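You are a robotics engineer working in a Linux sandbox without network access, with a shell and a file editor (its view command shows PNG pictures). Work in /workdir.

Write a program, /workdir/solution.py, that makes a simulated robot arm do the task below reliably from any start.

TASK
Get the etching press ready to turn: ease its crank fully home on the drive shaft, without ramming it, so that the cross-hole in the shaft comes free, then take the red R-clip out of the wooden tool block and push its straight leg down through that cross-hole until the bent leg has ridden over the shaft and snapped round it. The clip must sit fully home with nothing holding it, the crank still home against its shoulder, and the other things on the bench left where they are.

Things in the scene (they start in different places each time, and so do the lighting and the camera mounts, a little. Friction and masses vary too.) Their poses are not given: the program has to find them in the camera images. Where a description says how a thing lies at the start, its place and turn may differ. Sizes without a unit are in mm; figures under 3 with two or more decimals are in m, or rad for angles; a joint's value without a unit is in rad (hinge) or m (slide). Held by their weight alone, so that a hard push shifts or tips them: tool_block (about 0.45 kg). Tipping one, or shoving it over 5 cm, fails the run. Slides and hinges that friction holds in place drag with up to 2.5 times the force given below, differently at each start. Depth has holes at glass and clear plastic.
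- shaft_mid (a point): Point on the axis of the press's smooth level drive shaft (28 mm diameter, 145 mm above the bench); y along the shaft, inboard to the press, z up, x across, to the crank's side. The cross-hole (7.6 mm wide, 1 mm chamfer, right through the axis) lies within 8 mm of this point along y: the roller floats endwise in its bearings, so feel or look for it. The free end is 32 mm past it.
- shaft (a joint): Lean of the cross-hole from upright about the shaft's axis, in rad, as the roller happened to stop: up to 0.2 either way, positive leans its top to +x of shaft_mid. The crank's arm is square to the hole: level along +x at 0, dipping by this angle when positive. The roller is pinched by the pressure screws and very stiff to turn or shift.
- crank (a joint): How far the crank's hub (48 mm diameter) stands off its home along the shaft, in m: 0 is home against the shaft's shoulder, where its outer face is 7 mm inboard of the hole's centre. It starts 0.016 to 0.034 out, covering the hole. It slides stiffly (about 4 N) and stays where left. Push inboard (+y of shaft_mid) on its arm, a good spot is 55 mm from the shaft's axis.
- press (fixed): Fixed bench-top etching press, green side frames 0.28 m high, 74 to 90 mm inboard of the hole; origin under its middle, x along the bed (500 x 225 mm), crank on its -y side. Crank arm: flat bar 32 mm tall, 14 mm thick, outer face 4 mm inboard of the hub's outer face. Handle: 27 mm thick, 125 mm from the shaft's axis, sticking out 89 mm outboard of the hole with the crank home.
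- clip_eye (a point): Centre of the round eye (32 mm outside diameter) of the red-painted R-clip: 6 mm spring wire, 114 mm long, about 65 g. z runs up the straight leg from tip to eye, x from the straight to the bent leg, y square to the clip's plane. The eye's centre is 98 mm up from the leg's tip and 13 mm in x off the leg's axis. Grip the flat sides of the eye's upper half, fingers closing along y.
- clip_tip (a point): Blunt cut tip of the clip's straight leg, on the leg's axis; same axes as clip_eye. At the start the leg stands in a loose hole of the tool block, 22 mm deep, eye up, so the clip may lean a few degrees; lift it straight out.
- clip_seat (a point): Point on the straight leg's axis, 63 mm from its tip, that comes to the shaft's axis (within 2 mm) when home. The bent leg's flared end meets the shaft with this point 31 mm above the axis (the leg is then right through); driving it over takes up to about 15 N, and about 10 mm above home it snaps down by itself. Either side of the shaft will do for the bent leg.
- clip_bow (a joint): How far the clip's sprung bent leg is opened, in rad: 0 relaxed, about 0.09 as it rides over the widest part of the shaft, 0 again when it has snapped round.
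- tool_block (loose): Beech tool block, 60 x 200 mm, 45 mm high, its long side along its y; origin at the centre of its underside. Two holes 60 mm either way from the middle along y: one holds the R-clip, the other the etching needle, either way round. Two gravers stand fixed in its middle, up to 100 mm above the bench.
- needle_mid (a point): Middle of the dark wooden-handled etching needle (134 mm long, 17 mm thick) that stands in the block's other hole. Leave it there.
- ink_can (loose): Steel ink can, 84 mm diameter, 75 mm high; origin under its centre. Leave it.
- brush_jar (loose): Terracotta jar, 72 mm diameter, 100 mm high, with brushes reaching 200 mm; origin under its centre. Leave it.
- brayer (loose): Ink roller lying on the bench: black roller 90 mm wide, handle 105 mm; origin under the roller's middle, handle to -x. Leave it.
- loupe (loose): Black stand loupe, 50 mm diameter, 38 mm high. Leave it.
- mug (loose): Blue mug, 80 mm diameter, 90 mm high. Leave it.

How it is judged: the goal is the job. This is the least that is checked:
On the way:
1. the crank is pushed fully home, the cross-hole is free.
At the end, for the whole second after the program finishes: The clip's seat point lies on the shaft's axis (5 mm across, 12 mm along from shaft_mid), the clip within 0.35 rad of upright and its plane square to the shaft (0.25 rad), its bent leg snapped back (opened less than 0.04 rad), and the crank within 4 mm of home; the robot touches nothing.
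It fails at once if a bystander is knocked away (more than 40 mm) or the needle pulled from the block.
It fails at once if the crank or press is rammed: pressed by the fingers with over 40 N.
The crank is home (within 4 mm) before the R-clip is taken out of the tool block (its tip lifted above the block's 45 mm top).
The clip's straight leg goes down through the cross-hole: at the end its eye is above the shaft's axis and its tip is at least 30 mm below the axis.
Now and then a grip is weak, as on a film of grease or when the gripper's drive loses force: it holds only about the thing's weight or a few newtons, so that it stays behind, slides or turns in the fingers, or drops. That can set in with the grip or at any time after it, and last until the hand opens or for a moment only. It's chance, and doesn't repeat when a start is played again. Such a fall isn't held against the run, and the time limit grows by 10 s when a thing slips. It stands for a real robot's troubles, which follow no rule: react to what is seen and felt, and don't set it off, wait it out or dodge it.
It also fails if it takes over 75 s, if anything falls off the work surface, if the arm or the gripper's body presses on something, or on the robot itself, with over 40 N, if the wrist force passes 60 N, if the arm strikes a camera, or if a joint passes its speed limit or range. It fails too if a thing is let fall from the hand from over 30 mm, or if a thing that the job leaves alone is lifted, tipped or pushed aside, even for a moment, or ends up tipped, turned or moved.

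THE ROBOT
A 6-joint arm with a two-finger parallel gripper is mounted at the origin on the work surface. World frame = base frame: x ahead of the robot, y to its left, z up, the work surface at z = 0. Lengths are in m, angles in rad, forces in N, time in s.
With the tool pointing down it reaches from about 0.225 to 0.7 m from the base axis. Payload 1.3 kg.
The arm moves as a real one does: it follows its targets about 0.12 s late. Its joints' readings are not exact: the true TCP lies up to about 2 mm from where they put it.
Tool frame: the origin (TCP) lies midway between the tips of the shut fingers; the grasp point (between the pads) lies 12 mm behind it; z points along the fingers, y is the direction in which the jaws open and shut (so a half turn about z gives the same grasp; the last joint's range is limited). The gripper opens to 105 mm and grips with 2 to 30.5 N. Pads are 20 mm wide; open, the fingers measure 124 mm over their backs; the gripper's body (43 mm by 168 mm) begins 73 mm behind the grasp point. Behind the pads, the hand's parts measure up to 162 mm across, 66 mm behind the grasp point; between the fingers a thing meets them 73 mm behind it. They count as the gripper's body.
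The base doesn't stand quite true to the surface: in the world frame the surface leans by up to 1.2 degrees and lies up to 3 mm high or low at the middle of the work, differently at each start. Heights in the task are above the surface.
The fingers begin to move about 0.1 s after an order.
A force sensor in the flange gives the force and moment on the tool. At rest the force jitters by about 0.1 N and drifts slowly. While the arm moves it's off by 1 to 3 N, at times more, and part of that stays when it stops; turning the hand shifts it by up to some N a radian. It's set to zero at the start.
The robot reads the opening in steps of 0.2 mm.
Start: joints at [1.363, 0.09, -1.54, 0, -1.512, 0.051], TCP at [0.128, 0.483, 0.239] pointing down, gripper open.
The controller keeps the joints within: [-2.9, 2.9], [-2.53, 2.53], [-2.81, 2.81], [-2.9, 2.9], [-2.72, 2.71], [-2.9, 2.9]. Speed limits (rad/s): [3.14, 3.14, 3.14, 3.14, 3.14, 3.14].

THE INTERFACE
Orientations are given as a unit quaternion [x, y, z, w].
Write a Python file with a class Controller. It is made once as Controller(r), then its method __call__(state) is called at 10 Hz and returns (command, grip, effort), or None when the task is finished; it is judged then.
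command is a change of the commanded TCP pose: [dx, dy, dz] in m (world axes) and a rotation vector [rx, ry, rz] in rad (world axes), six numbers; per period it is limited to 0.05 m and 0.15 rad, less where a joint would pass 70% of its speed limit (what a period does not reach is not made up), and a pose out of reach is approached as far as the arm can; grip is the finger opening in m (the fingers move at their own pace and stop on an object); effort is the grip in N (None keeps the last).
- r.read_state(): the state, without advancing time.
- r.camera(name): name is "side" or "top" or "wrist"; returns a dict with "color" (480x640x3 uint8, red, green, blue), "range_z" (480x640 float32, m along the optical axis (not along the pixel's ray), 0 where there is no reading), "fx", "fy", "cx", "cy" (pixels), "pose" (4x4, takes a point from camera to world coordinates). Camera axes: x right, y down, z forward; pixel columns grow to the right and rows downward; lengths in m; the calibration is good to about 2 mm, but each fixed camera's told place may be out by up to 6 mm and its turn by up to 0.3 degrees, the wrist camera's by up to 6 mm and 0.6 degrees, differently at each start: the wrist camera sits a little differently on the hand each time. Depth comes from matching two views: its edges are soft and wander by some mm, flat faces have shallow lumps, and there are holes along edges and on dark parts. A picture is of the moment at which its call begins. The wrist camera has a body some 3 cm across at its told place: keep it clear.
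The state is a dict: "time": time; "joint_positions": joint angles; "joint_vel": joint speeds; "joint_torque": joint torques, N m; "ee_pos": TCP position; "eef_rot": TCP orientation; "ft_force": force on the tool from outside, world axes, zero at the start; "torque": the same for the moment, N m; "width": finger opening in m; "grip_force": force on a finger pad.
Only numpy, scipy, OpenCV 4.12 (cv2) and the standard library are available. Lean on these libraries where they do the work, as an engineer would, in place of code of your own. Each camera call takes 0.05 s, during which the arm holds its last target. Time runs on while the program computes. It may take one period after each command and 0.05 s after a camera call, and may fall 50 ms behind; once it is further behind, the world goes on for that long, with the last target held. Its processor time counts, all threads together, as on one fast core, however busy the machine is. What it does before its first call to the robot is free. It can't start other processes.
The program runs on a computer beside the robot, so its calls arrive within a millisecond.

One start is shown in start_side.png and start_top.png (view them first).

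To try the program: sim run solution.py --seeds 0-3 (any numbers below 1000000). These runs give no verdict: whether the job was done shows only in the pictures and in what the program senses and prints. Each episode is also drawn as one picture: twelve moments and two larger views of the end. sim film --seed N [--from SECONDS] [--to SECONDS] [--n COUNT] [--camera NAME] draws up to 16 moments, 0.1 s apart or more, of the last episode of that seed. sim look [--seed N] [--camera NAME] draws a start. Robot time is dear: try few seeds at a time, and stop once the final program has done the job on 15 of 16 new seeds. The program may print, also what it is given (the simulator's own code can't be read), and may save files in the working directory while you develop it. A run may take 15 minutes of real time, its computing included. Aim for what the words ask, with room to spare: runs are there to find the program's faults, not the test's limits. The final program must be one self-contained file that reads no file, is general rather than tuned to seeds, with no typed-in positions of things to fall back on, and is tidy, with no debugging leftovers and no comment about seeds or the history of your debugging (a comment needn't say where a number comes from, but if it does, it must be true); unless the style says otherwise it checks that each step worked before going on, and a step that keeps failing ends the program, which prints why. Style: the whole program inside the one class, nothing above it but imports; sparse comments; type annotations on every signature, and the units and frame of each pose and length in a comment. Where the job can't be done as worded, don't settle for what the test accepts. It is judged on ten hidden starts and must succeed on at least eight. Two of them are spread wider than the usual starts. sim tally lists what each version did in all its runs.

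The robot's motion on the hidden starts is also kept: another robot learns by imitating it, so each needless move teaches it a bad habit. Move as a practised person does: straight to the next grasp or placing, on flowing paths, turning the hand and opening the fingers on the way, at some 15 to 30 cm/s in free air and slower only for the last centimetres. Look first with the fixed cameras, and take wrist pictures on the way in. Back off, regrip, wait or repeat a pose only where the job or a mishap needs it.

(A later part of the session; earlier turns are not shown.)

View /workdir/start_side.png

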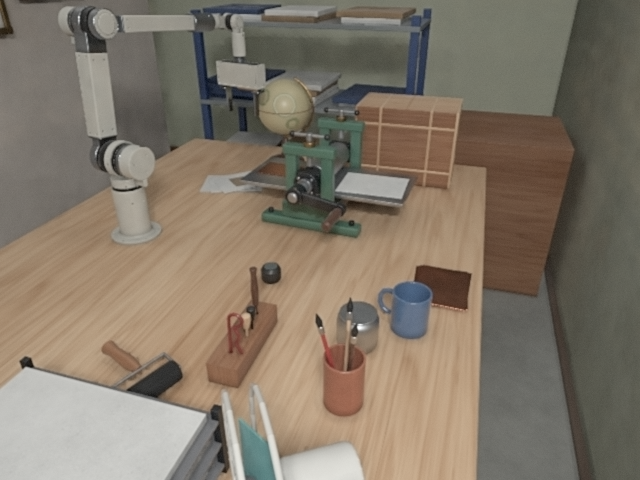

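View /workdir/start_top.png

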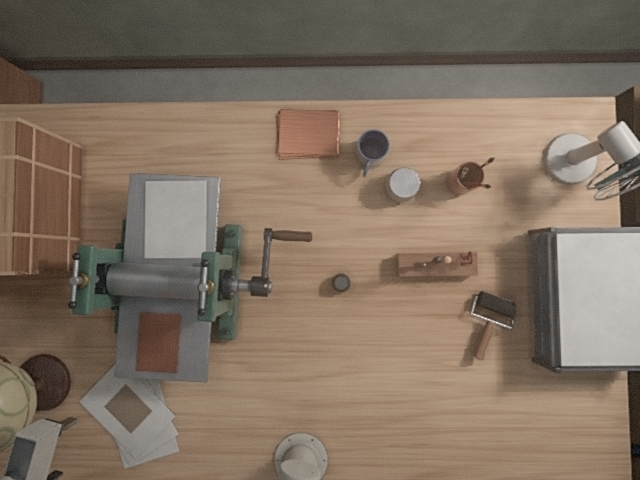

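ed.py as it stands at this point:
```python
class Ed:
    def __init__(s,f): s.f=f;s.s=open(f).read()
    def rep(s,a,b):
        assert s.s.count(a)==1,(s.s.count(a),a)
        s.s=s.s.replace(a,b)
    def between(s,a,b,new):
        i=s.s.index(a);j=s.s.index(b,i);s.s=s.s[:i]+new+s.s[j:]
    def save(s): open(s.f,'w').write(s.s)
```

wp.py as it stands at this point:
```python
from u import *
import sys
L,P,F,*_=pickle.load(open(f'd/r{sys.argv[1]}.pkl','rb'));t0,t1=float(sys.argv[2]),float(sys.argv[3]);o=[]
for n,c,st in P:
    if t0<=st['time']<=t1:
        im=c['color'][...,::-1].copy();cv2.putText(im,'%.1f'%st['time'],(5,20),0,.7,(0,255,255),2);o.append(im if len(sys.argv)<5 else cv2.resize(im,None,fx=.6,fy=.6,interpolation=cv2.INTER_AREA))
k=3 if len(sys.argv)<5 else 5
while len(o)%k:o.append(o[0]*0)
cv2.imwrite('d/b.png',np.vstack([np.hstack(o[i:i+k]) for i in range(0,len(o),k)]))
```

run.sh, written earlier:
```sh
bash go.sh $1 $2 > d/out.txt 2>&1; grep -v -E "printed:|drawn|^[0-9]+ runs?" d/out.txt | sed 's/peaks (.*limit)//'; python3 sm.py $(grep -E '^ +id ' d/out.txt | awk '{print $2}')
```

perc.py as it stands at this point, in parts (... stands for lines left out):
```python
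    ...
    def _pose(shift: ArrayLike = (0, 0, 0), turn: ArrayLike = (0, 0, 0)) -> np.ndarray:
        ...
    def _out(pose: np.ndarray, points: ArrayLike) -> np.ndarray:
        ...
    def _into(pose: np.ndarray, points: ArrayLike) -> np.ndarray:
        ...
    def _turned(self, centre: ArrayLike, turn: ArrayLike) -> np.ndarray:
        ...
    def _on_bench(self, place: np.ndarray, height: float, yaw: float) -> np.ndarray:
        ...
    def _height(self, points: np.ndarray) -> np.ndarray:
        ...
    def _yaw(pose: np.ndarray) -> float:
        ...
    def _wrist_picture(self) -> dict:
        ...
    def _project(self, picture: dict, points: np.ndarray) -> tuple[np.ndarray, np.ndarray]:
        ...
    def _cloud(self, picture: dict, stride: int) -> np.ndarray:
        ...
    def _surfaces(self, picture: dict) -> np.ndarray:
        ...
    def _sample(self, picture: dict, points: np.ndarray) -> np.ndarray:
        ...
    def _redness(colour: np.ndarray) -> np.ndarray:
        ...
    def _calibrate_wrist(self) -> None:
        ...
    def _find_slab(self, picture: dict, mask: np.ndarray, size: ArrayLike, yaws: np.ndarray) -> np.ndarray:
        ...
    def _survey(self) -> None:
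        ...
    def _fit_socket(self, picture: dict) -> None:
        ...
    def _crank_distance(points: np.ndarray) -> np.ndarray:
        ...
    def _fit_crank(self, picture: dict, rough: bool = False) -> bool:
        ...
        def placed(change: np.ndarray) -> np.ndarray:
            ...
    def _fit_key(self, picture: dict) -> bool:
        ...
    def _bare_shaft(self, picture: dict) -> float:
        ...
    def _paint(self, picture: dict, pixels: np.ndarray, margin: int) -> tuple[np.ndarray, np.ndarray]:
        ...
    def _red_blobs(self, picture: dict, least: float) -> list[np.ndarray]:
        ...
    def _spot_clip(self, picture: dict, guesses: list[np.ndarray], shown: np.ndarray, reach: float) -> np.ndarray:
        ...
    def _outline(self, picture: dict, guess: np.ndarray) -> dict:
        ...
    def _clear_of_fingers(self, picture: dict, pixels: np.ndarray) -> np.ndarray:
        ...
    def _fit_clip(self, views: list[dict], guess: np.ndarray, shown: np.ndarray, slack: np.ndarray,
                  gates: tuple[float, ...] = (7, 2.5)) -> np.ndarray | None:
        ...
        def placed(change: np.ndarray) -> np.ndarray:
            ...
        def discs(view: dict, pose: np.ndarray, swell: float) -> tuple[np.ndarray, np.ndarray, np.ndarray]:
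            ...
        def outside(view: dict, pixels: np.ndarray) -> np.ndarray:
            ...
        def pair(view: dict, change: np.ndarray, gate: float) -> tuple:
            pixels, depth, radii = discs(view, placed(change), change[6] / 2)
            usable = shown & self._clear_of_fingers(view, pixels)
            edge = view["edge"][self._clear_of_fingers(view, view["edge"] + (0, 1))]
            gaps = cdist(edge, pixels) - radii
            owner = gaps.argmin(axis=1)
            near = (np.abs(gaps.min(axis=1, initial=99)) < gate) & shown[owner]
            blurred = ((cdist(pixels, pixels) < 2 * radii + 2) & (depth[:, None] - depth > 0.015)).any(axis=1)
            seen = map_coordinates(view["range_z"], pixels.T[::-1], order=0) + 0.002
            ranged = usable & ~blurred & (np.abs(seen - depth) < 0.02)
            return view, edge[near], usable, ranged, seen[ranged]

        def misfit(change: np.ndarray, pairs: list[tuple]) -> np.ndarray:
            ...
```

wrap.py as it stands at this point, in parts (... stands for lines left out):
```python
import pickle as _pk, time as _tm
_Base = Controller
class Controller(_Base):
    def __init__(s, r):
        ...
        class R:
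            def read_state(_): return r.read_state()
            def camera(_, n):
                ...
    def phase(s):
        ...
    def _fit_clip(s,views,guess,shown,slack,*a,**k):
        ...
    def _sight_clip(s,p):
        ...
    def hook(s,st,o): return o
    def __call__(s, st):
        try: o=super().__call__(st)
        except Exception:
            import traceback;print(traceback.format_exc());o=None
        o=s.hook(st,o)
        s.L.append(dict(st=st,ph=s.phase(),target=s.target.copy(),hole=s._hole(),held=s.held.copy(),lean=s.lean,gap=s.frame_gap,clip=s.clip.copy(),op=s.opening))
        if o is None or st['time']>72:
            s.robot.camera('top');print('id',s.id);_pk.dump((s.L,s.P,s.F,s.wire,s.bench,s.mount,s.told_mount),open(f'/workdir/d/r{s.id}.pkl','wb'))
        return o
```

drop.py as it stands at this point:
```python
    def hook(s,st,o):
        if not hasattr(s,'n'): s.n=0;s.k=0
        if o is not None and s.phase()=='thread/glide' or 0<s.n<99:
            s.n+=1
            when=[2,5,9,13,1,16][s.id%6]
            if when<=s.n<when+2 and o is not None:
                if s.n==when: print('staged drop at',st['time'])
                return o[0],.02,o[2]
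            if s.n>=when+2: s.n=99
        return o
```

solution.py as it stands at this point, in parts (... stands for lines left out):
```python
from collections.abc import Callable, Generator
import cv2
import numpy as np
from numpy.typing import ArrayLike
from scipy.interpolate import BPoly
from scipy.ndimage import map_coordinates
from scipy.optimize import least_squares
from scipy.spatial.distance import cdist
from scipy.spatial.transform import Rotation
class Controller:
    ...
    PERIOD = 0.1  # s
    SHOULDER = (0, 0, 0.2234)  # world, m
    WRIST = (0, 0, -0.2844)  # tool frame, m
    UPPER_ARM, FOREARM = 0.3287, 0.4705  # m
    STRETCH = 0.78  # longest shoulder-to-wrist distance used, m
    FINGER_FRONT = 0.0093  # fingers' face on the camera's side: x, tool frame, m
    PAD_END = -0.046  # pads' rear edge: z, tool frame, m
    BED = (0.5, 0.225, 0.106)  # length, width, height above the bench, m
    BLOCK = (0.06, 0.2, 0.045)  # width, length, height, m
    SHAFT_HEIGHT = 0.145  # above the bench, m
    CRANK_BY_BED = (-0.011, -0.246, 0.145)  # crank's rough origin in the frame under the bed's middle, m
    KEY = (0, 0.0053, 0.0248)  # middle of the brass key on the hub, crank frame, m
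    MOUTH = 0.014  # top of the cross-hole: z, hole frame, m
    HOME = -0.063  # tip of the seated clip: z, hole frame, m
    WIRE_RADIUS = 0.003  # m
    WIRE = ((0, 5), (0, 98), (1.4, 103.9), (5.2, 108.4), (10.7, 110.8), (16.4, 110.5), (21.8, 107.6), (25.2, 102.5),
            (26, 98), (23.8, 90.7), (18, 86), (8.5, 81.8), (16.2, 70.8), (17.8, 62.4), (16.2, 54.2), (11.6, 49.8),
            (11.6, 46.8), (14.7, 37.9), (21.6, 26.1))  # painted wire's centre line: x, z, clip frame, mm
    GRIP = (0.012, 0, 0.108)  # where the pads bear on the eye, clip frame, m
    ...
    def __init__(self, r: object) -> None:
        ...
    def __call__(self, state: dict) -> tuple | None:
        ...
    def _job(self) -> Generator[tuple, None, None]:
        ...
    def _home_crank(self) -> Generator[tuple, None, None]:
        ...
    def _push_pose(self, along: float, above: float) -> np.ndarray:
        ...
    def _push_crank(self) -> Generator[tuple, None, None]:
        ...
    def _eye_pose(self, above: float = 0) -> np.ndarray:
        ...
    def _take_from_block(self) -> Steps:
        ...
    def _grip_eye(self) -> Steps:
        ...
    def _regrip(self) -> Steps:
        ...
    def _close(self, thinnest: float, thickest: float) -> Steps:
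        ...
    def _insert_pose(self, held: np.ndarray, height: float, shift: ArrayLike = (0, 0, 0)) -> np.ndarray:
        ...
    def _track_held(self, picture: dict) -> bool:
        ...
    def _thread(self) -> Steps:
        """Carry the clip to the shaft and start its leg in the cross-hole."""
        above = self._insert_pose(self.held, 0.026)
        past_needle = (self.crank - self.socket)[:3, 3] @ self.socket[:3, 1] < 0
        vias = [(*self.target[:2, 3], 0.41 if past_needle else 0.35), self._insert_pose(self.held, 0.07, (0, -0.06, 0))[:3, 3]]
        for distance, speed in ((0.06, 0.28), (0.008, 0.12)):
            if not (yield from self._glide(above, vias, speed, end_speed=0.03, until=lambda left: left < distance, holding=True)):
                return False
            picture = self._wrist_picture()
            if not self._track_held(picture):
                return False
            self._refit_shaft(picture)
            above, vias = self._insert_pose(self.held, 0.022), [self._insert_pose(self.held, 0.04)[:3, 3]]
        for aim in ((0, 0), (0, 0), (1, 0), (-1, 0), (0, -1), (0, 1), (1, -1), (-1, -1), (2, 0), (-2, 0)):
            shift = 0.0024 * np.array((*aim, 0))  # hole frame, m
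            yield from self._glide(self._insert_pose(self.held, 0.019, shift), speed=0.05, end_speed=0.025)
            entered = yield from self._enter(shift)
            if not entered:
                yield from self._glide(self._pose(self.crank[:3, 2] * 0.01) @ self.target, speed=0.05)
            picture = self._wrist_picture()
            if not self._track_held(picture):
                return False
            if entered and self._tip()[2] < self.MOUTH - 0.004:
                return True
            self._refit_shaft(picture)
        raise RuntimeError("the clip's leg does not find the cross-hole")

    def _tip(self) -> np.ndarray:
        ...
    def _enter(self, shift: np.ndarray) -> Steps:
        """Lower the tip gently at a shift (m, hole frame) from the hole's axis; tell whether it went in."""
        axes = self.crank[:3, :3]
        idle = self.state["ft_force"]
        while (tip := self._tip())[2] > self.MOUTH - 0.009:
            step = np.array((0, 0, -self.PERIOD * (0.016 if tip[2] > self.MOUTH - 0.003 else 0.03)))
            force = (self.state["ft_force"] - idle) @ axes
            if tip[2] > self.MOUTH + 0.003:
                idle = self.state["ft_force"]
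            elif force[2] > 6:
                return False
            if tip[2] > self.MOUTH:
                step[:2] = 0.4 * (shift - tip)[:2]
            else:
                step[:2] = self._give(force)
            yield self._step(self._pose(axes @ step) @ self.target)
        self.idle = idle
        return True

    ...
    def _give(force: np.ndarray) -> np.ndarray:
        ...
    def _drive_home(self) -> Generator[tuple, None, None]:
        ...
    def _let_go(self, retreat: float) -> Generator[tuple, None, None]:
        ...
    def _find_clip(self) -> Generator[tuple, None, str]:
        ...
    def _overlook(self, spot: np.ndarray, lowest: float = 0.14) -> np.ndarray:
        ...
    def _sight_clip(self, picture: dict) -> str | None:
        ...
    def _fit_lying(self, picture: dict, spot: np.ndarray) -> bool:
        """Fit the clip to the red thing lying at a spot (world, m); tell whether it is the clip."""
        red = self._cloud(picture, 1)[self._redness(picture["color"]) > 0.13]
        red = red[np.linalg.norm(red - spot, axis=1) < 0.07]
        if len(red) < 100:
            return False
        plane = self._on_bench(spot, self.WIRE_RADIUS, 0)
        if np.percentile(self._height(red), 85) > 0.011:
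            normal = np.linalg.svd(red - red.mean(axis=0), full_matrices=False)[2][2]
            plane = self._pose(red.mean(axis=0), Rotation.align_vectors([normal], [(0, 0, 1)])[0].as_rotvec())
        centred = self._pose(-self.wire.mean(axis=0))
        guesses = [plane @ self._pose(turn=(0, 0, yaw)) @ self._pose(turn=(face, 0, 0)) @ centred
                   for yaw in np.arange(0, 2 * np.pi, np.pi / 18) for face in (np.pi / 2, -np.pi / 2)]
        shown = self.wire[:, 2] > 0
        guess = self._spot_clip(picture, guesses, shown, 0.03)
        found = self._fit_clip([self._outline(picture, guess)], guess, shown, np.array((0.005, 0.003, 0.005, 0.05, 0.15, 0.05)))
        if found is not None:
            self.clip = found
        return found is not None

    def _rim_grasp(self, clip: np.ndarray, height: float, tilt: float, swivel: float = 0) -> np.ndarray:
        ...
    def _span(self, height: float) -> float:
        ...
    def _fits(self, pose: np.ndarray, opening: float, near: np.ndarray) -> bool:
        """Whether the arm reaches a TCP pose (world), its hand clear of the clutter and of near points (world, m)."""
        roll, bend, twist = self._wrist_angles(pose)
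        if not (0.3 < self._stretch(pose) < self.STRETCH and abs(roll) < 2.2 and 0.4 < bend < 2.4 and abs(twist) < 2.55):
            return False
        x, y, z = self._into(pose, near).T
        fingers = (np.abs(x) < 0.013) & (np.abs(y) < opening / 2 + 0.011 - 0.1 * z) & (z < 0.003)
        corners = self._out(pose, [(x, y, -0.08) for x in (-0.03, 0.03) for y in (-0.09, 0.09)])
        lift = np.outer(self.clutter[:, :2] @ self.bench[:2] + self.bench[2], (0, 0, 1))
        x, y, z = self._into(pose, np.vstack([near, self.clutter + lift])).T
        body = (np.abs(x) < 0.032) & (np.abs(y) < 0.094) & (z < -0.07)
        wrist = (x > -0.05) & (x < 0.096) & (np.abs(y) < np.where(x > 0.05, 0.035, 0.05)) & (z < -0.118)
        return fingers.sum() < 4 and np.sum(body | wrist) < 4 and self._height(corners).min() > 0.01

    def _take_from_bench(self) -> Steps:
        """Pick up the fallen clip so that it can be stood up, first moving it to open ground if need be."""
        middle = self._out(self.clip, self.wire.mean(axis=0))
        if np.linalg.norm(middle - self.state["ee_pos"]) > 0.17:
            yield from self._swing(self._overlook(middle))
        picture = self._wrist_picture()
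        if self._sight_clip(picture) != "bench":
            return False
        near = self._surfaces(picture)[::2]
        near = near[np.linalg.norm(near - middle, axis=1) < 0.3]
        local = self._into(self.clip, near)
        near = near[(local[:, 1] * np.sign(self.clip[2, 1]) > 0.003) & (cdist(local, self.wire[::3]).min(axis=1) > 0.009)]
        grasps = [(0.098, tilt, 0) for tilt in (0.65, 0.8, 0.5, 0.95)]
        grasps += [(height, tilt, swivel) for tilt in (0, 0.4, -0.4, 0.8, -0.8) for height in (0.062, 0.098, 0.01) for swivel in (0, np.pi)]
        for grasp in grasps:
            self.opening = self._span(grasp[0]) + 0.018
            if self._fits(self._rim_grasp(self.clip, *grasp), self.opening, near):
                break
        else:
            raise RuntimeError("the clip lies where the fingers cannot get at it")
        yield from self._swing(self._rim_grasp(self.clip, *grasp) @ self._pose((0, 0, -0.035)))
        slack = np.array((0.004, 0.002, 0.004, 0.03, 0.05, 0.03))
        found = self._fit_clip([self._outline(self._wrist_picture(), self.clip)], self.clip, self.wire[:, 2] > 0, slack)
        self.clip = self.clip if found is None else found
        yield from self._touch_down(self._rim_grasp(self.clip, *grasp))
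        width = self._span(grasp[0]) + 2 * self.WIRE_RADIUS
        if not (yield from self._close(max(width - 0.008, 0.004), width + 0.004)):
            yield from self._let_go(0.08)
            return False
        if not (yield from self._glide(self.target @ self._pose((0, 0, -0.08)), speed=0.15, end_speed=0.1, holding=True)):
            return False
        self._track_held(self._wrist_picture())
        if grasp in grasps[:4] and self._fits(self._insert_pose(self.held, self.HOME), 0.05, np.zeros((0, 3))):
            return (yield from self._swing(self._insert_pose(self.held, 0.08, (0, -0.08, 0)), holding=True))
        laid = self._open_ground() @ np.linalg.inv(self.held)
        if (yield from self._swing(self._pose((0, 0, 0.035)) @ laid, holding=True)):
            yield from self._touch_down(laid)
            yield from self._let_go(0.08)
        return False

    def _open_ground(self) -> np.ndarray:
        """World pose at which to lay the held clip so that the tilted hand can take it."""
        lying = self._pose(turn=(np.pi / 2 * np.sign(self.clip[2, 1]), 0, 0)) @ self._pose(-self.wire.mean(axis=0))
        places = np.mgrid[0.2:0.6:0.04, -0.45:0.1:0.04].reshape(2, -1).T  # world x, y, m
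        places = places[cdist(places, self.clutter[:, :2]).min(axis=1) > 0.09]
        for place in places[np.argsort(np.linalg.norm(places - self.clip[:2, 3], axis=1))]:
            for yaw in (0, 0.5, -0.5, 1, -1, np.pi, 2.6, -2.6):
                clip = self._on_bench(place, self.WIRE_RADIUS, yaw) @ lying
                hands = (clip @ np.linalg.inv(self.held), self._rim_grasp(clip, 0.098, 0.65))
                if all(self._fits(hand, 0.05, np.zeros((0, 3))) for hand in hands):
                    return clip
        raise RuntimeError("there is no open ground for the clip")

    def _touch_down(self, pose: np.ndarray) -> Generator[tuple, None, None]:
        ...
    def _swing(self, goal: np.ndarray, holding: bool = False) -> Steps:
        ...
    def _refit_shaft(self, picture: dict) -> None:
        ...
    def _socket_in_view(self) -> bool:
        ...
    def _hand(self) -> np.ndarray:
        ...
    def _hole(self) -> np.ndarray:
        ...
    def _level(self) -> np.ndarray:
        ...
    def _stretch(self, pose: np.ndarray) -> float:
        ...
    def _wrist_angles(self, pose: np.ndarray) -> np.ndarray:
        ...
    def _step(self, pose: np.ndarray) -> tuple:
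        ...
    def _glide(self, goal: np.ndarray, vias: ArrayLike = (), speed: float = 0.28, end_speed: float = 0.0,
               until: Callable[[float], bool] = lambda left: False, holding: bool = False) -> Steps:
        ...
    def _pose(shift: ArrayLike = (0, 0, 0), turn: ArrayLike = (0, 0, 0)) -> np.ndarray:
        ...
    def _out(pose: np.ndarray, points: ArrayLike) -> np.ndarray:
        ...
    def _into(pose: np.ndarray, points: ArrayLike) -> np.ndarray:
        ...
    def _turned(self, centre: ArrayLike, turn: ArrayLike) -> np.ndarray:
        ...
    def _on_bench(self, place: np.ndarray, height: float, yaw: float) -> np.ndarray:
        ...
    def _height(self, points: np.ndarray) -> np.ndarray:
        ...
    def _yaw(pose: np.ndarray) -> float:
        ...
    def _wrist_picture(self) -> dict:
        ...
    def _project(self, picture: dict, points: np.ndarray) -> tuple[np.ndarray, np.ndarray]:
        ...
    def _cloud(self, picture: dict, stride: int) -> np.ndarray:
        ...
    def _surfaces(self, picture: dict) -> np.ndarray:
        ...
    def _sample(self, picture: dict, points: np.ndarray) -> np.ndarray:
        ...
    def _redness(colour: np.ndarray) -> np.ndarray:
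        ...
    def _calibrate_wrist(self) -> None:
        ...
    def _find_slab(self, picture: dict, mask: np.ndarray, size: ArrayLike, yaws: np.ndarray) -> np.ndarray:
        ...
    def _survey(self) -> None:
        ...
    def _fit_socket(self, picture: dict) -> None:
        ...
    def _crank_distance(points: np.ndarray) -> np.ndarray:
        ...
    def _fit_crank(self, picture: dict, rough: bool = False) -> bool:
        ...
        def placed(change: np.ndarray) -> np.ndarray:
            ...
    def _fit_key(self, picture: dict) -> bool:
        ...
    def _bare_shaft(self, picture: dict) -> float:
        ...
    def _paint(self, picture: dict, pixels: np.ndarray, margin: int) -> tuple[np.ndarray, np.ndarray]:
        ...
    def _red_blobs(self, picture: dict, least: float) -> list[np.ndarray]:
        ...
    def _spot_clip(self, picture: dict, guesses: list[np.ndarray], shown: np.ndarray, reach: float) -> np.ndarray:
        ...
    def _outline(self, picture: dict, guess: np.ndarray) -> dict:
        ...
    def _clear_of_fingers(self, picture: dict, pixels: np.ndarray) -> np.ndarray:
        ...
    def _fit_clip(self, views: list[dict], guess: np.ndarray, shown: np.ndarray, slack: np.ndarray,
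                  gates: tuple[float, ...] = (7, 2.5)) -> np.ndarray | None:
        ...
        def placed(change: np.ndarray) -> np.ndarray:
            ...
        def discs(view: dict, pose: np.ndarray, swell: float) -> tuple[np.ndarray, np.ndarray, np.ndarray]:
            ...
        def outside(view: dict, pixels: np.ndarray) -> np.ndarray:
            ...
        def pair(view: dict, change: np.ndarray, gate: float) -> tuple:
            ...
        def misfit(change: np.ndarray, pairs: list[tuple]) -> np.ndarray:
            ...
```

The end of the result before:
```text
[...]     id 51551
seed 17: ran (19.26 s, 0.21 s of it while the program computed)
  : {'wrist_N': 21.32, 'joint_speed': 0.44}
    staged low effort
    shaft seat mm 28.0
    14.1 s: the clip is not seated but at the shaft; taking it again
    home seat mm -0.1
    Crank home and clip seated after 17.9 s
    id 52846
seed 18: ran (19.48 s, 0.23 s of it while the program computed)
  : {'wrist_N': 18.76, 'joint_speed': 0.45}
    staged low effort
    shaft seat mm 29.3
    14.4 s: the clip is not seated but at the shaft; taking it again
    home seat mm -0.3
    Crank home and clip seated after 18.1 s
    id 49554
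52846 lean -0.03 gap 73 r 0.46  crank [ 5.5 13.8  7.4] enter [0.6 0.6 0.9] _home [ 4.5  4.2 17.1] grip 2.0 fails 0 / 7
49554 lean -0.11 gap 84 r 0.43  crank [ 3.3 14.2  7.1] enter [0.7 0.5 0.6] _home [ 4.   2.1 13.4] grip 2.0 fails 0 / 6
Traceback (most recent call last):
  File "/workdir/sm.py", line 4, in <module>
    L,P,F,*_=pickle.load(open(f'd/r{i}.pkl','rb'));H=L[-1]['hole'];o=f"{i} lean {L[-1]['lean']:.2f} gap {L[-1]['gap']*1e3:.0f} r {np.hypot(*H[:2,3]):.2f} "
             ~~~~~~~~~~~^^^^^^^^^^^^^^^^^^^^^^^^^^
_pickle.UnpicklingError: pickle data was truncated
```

```bash
cd /workdir; rm d/r54511.pkl d/r51551.pkl; sim film --seed 13 --from 10 --to 16.5 --n 16; sim film --seed 14 --from 9.5 --to 25 --n 16 --camera wrist; sim film --seed 13 --from 10 --to 24 --n 16 --camera wrist; ls -t pics | head -5
```

```text
picture: /workdir/pics/part_0_13.png
picture: /workdir/pics/part_1_14.png
picture: /workdir/pics/part_2_13.png
part_2_13.png
part_1_14.png
part_0_13.png
film_38_18.png
film_38_17.png
```

View /workdir/pics/part_2_13.png

View /workdir/pics/part_1_14.png

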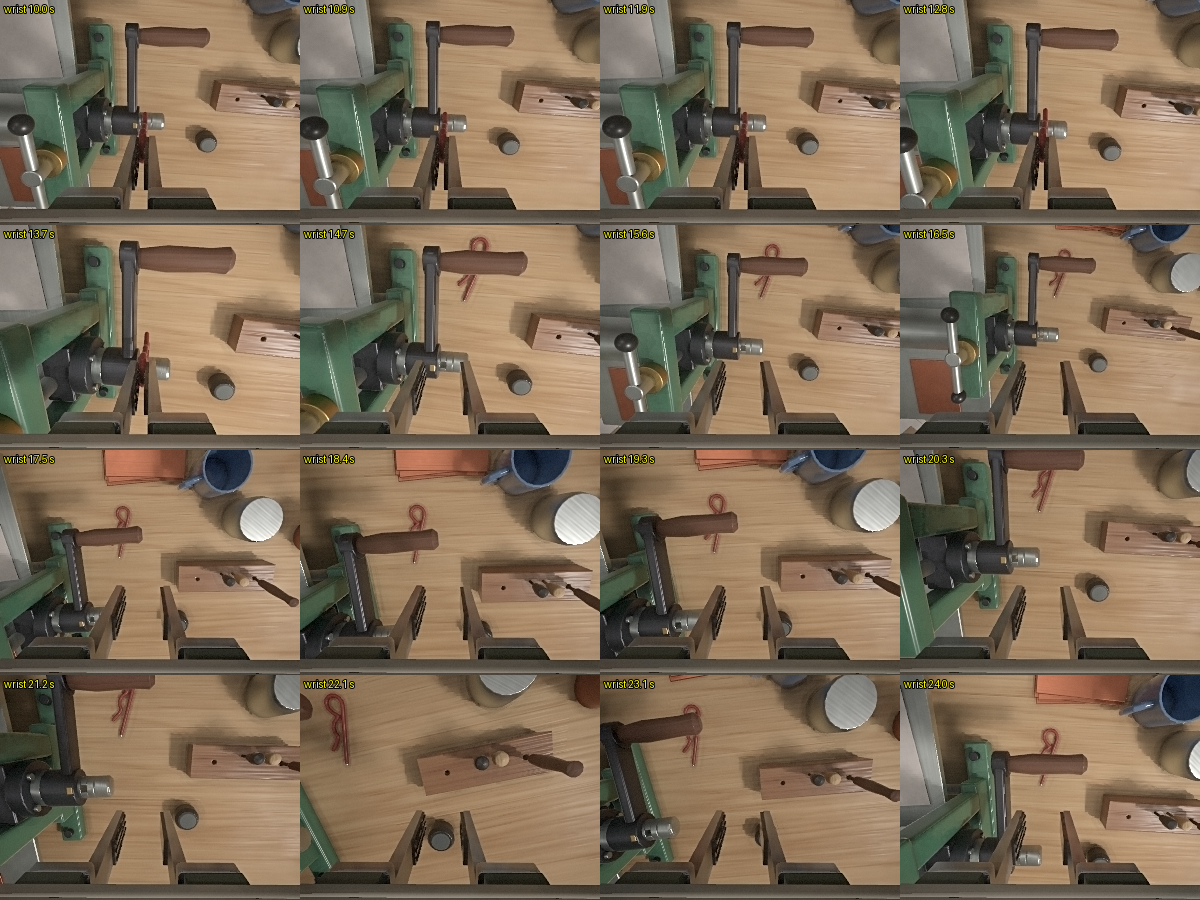

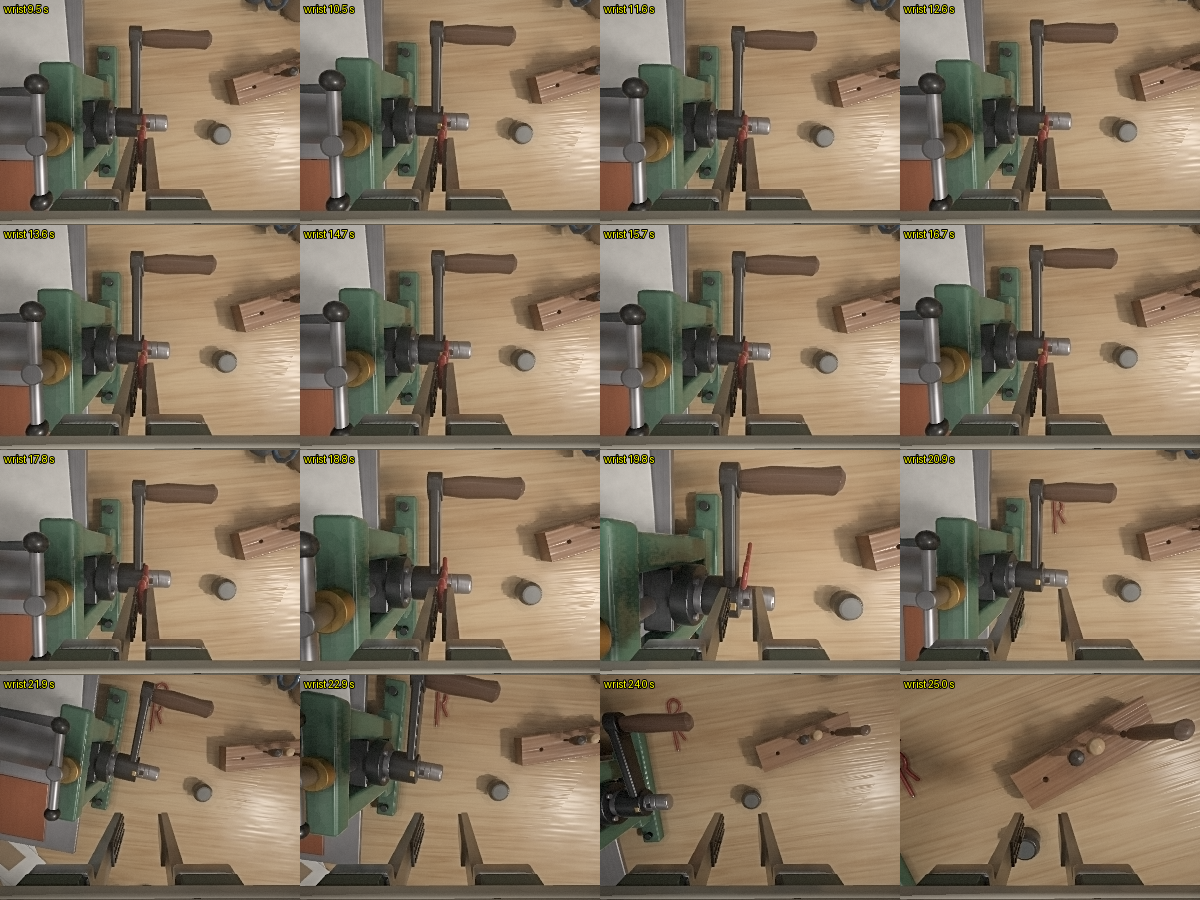

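```bash
cd /workdir; python3 - <<'E'
from ed import Ed
t=Ed('top.py');p=Ed('perc.py')
t.between("            if not entered:\n","        raise RuntimeError(\"the clip's leg",'''            if not self._track_held(self._wrist_picture()):
                return False
            tip = self._tip()
            if entered and tip[2] < self.MOUTH - 0.004 and np.hypot(*tip[:2]) < 0.008:
                return True
            yield from self._glide(self._pose(self.crank[:3, 2] * (0.028 - tip[2])) @ self.target, speed=0.06)
            picture = self._wrist_picture()
            if not self._track_held(picture):
                return False
            self._refit_shaft(picture)
            yield from self._glide(self._insert_pose(self.held, 0.028), speed=0.06)
''')
t.rep("elif force[2] > 6:","elif force[2] > 5:")
t.rep('''        if self._sight_clip(picture) != "bench":
            return False
''','''        self._fit_lying(picture, middle)
''')
p.rep('''            usable = shown & self._clear_of_fingers(view, pixels)
''','''            seen = map_coordinates(view["range_z"], pixels.T[::-1], order=0) + 0.002
            covered = (seen > 0.01) & (seen < depth.min() - 0.025)
            usable = shown & ~covered & self._clear_of_fingers(view, pixels)
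''')
p.rep('''            seen = map_coordinates(view["range_z"], pixels.T[::-1], order=0) + 0.002
            ranged''','''            ranged''')
t.save();p.save()
w=Ed('wrap.py');w.rep("(s.L,s.P,s.F,","(s.L,s.P[:6]+s.P[6:][-16:],s.F[-24:],");w.save()
E
bash run.sh 13-14 weak.py | uniq
cat > drop2.py <<'E'
    def hook(s,st,o):
        if not hasattr(s,'n'): s.n=0
        if o is not None and (s.phase()=='thread/glide' and abs(s._tip()[1])<.04 or 0<s.n<2):
            s.n+=1
            if s.n<=2: print('staged drop',st['time']);return o[0],.02,o[2]
        return o
E
bash run.sh 13-15 drop2.py
```

```text
seed 13: ran (19.32 s, 0.22 s of it while the program computed)
  : {'wrist_N': 18.33, 'joint_speed': 0.28}
    staged hole error 1
    home seat mm 0.1
    Crank home and clip seated after 17.9 s
    id 54511
seed 14: ran (19.22 s, 0.22 s of it while the program computed)
  : {'wrist_N': 21.49, 'joint_speed': 0.37}
    staged hole error 2
    home seat mm -0.8
    Crank home and clip seated after 17.8 s
    id 51551
54511 lean 0.09 gap 76 r 0.58  crank [ 5.4 13.5  8. ] enter [2.3 0.7 4.9] _home [ 3.5  2.2 13.6] grip 30.0 fails 0 / 13
51551 lean -0.14 gap 73 r 0.47  crank [ 2.9 13.2  9.2] enter [1.8 1.  4.5] _home [ 5.1  1.7 14.3] grip 30.0 fails 0 / 15
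seed 13: ran (36.58 s, 0.83 s of it while the program computed)
  : {'wrist_N': 18.33, 'joint_speed': 0.44}
    staged drop 9.7167
    staged drop 9.8167
    11.7 s: the clip is not seated but at the bench; taking it again
    22.8 s: the clip is not seated but at the bench; taking it again
    home seat mm -1.8
    Crank home and clip seated after 35.2 s
    id 54511
seed 14: ran (16.3 s, 0.55 s of it while the program computed)
  : {'wrist_N': 21.49, 'joint_speed': 0.37}
    staged drop 9.0167
    staged drop 9.1167
    13.4 s: the clip is not seated but at the bench; taking it again
    Stopped at 14.8 s: the clip lies where the fingers cannot get at it
    id 51551
seed 15: ran (53.65 s, 1.35 s of it while the program computed)
  : {'wrist_N': 22.15, 'joint_speed': 0.63}
    staged drop 11.1083
    staged drop 11.2083
    13.2 s: the clip is not seated but at the bench; taking it again
    24.7 s: the clip is not seated but at the bench; taking it again
    30.1 s: the clip is not seated but at the bench; taking it again
    38.6 s: the clip is not seated but at the bench; taking it again
    home seat mm -1.6
    Crank home and clip seated after 52.2 s
    id 49889
54511 lean 0.10 gap 76 r 0.57  crank [ 5.5 13.5  7.9] enter [4.9 6.8 3.6] _home [ 3.8  1.3 12.3] grip 0.0 fails 0 / 22
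51551 lean -0.14 gap 73 r 0.47  crank [ 2.9 13.2  9.2] enter [0.7 0.4 0.8] grip 0.0 fails 0 / 9
49889 lean -0.15 gap 71 r 0.46  crank [ 2.8 14.6 10.7] enter [4.  1.2 3.7] _home [ 5.4  1.  12.2] grip 0.0 fails 0 / 24
```

```bash
cd /workdir; python3 wp.py 51551 9.2 60; cp d/b.png d/c.png; python3 wp.py 49889 11 60 s; python3 lg.py 49889 24 39 | grep -E "close|^fit" | sed 's/tip.*F/F/'
```

View /workdir/d/c.png

View /workdir/d/b.png

```text
28.82 take_from_bench/close      v  0 tcp-196.3  -34.3-111.8 F -1.9 -1.8 10.0 w43.9 g4
28.93 take_from_bench/close      v  0 tcp-196.3  -34.4-111.8 F -1.4 -1.6  9.5 w43.9 g4
29.02 take_from_bench/close      v  0 tcp-196.1  -34.6-111.8 F  0.8 -3.6  2.8 w29.9 g16
29.12 take_from_bench/close      v  1 tcp-197.1  -35.2-111.8 F -1.9 -5.3  1.5 w9.9 g0
34.00 take_from_bench/close      v  0 tcp-206.0  -59.7-114.1 F -0.9 -6.7 11.9 w35.7 g6
34.10 take_from_bench/close      v  0 tcp-206.1  -59.7-114.1 F  0.2 -7.3 10.6 w35.7 g5
fit 11.41 True in hand [-18.1 -10.3 -98.9] [ 0.7  1.3 -7.7] hole [463.6  17.6 144. ]
fit 13.21 True in hand [-119.1  -89.8 -237.8] [ 33.5  10.1 -91.6] hole [463.8  15.8 143.5]
fit 14.78 True in hand [  28.8  -72.3 -297.9] [ 16.3   0.2 -90.2] hole [463.8  15.8 143.5]
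fit 17.42 True in hand [52.2 -7.  14.2] [  89.1    0.2 -136.2] hole [463.8  15.8 143.5]
fit 19.87 True in hand [49.6 -8.7 48.4] [  89.7    0.6 -136.5] hole [463.8  15.8 143.5]
fit 19.87 True in hand [49.8 -8.8 48.6] [  89.8    0.5 -136.5] hole [463.8  15.8 143.5]
fit 24.72 True in hand [ 51.4  -9.2 -28.2] [  89.6    0.7 -136.5] hole [463.8  15.8 143.5]
fit 24.72 True in hand [ 51.4  -8.7 -32.4] [  89.6    0.8 -136.7] hole [463.8  15.8 143.5]
fit 27.48 True in hand [ 67.  -11.1 -92.7] [ 92.3   2.2 -52.2] hole [463.8  15.8 143.5]
fit 30.12 True in hand [  68.9   -9.3 -138.2] [ 94.6  -9.7 -53.1] hole [463.8  15.8 143.5]
fit 30.12 True in hand [  69.    -9.  -142.8] [ 94.7  -9.6 -53. ] hole [463.8  15.8 143.5]
fit 32.45 True in hand [ 68.2 -11.7  -7.2] [  89.3    1.3 -113.6] hole [463.8  15.8 143.5]
fit 34.80 True in hand [65.2 -9.2 29.4] [  89.7   -0.  -114.3] hole [463.8  15.8 143.5]
fit 38.65 True in hand [ 66.6  -8.6 -47.2] [  90.    -0.4 -113.9] hole [463.8  15.8 143.5]
fit 38.65 True in hand [ 66.6  -8.4 -51.7] [  90.1   -0.5 -114.1] hole [463.8  15.8 143.5]
fit 41.20 True in hand [  58.5  -12.2 -104.2] [ 92.6   1.9 -43.8] hole [463.8  15.8 143.5]
fit 43.55 True in hand [ 52.4 -14.3 -75. ] [ 89.   -0.1 -38.2] hole [463.8  15.8 143.5]
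fit 43.55 True in hand [ 52.4 -14.3 -75. ] [ 89.   -0.2 -38.2] hole [463.8  15.8 143.5]
fit 46.50 True in hand [ 61.  -14.8 -67.3] [ 89.4   0.4 -44.9] hole [463.8  15.8 143.5]
fit 46.50 True in hand [ 60.1 -14.8 -68.1] [ 87.4  -1.5 -44.5] hole [463.8  15.8 143.5]
fit 46.95 True in hand [ 60.2 -14.7 -67.8] [ 86.7  -2.2 -44.6] hole [463.8  15.8 143.5]
fit 47.80 True in hand [ 59.9 -15.6 -67.6] [ 85.2  -3.  -44.5] hole [465.9  14.5 143.8]
fit 48.15 True in hand [ 60.2 -14.7 -67.6] [ 85.9  -3.1 -44.5] hole [465.9  14.5 143.8]
fit 49.60 True in hand [ 61.4 -14.  -66.5] [ 87.4  -2.1 -45.4] hole [464.4  16.  143.6]
```

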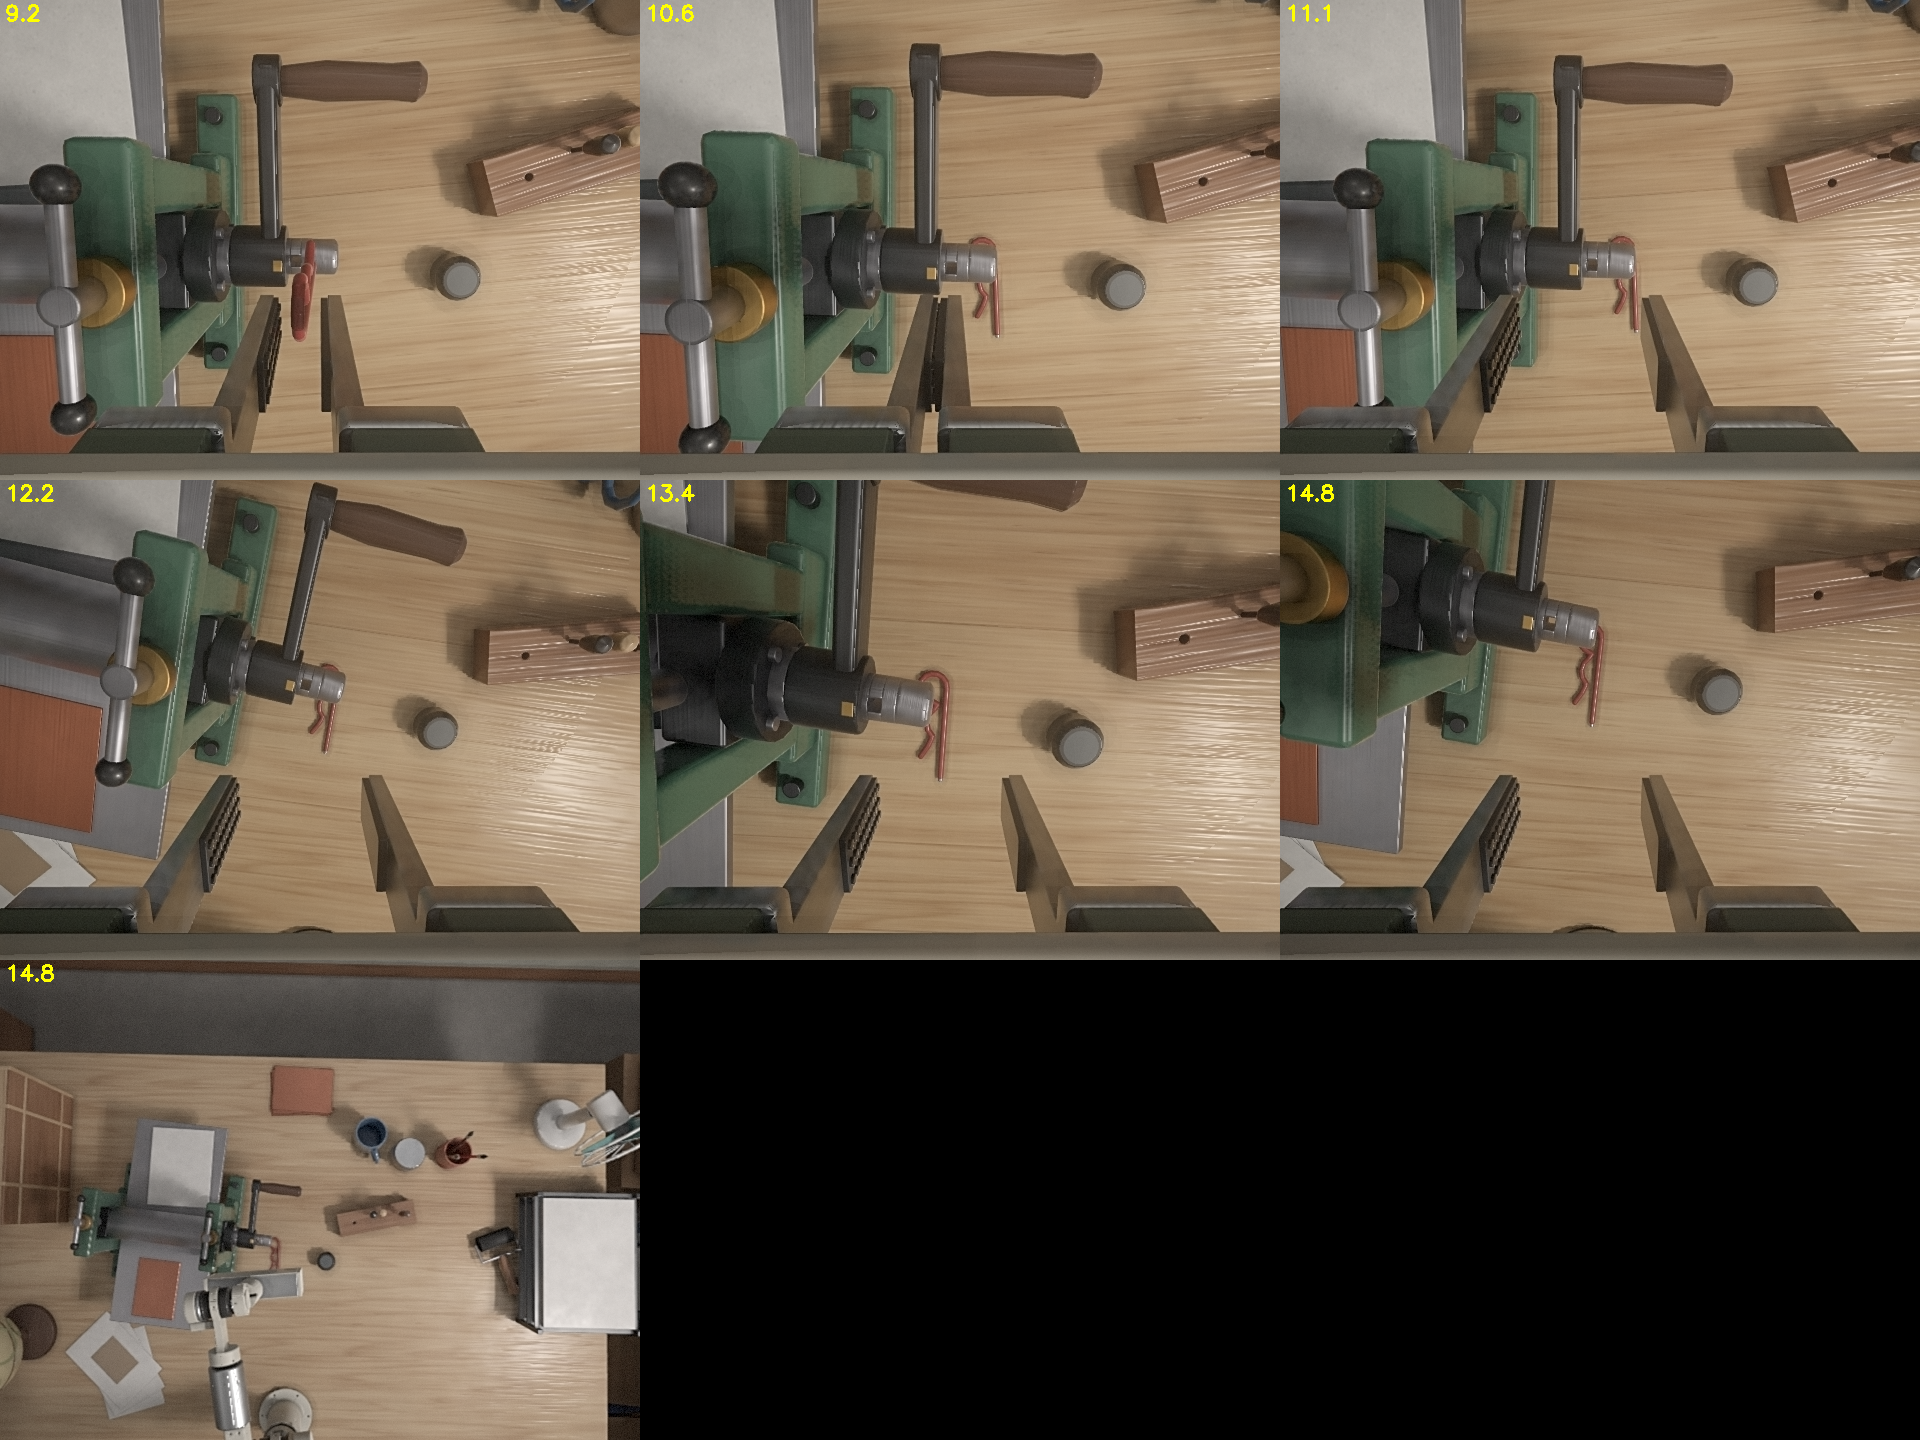

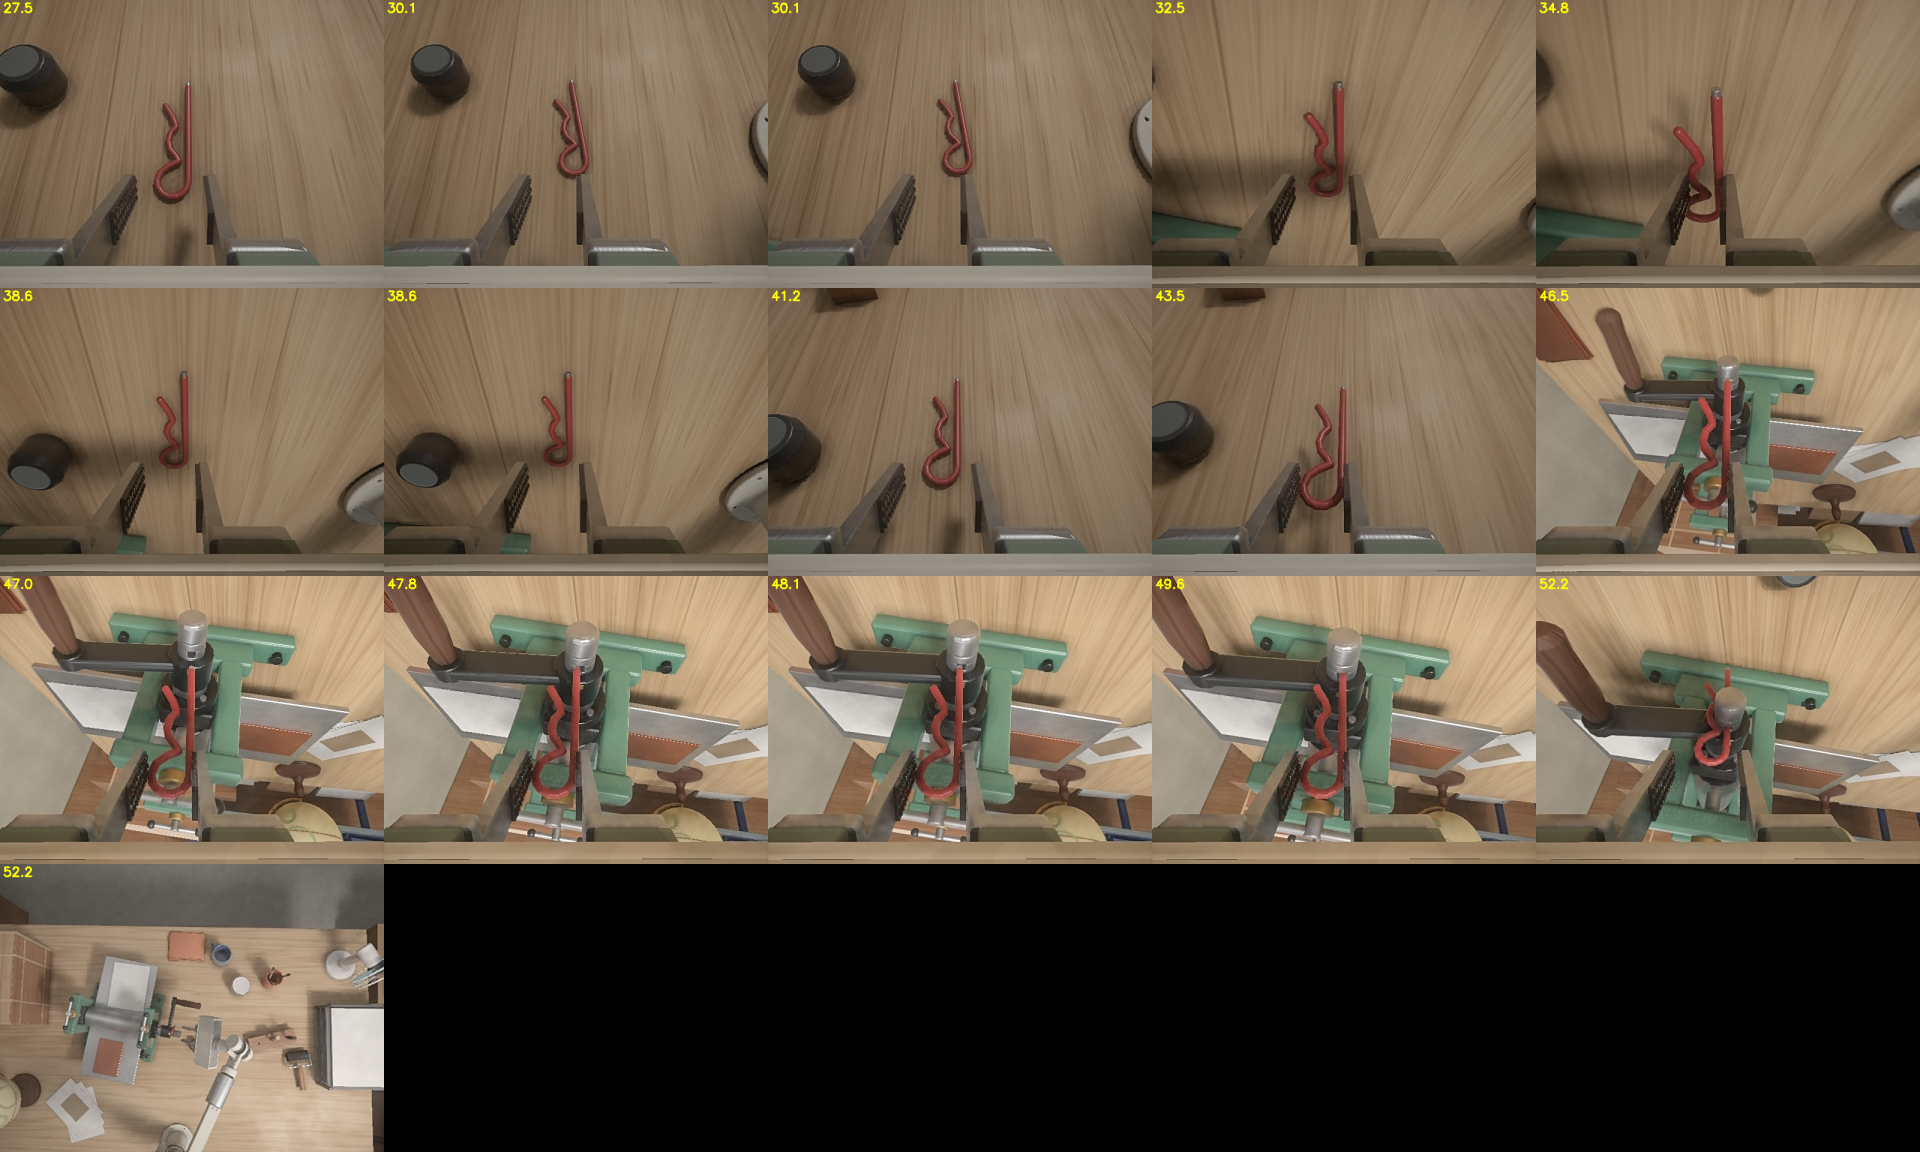

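```bash
cd /workdir; python3 - <<'E'
from ed import Ed
t=Ed('top.py')
t.rep('''        plane = self._on_bench(spot, self.WIRE_RADIUS, 0)
        if np.percentile(self._height(red), 85) > 0.011:
''','''        plane, tip_over = self._on_bench(spot, self.WIRE_RADIUS, 0), 0.002
        if np.percentile(self._height(red), 85) > 0.011:
            tip_over = 0.1
''')
t.rep("np.array((0.005, 0.003, 0.005, 0.05, 0.15, 0.05)))","slack)")
t.rep('''        found = self._fit_clip([self._outline(picture, guess)], guess, shown, slack)
''','''        slack = np.array((0.005, 0.003, 0.005, tip_over, 0.15, tip_over))
        found = self._fit_clip([self._outline(picture, guess)], guess, shown, slack)
''')
t.s=t.s.replace("tip_over","wobble")
t.rep("(0.004, 0.002, 0.004, 0.03, 0.05, 0.03)","(0.004, 0.002, 0.004, 0.002, 0.05, 0.002)")
t.rep("0.3 < self._stretch(pose)","0.25 < self._stretch(pose)")
t.rep("(0, 0.4, -0.4, 0.8, -0.8)","(0, 0.3, -0.3, 0.55, -0.55, 0.8, -0.8)")
t.rep('''                hands = (clip @ np.linalg.inv(self.held), self._rim_grasp(clip, 0.098, 0.65))
''','''                hands = [self._rim_grasp(clip @ self._pose(turn=(0, askew, 0)), 0.098, 0.65) for askew in (-0.25, 0.25)]
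                hands.append(clip @ np.linalg.inv(self.held))
''')
t.rep("        while (tip := self._tip())[2] > self.MOUTH - 0.009:","        while (tip := self._tip())[2] > self.MOUTH - 0.009 and self.state[\"width\"] > 0.003:")
t.save()
E
bash run.sh 14-15 drop2.py;  bash run.sh 19-21 drop.py
```

```text
seed 14: ran (29.26 s, 0.41 s of it while the program computed)
  : {'wrist_N': 21.45, 'joint_speed': 0.54}
    staged drop 9.0083
    staged drop 9.1083
    10.2 s: the clip is not seated but at the bench; taking it again
    home seat mm -2.8
    Crank home and clip seated after 27.9 s
    id 51551
seed 15: ran (47.81 s, 0.81 s of it while the program computed)
  : {'wrist_N': 26.91, 'joint_speed': 0.56}
    9.9 s: the clip is not seated but at the block; taking it again
    12.6 s: the clip is not seated but at the block; taking it again
    staged drop 16.6417
    staged drop 16.7417
    17.9 s: the clip is not seated but at the bench; taking it again
    31.6 s: the clip is not seated but at the bench; taking it again
    home seat mm -1.4
    Crank home and clip seated after 46.4 s
    id 49889
51551 lean -0.14 gap 68 r 0.47  crank [ 2.3 13.3  9.1] enter [0.5 1.9 1.4] _home [ 5.1  1.6 14.8] grip 0.0 fails 0 / 16
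49889 lean -0.15 gap 69 r 0.47  crank [ 3.2 14.  10. ] enter [0.5 0.5 1.2] _home [ 5.7  1.  11.3] grip 0.0 fails 0 / 24
seed 19: ran (26.76 s, 0.46 s of it while the program computed)
  : {'wrist_N': 25.28, 'joint_speed': 0.6}
    staged drop at 9.5083
    10.6 s: the clip is not seated but at the bench; taking it again
    home seat mm -2.4
    Crank home and clip seated after 25.4 s
    id 51523
seed 20: ran (13.69 s, 0.44 s of it while the program computed)
  : {'wrist_N': 19.4, 'joint_speed': 0.35}
    staged drop at 9.9833
    11.1 s: the clip is not seated but at the bench; taking it again
    Stopped at 12.2 s: the clip lies where the fingers cannot get at it
    id 51327
seed 21: ran (37.1 s, 0.9 s of it while the program computed)
  : {'wrist_N': 20.04, 'joint_speed': 0.52}
    staged drop at 9.4667
    10.8 s: the clip is not seated but at the bench; taking it again
    23.5 s: the clip is not seated but at the bench; taking it again
    home seat mm -1.6
    Crank home and clip seated after 35.7 s
    id 55026
51523 lean 0.09 gap 71 r 0.43  crank [ 5.3 15.4  9.4] enter [1.  0.6 0.8] _home [ 7.1  1.1 13.5] grip 0.0 fails 0 / 12
51327 lean 0.17 gap 85 r 0.60  crank [ 6.5 14.1  6.4] grip 0.0 fails 1 / 7
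55026 lean -0.09 gap 73 r 0.61  crank [ 4.1 15.8  7.3] enter [1.3 0.8 0.9] _home [ 6.   1.1 13.2] grip 0.0 fails 0 / 19
```

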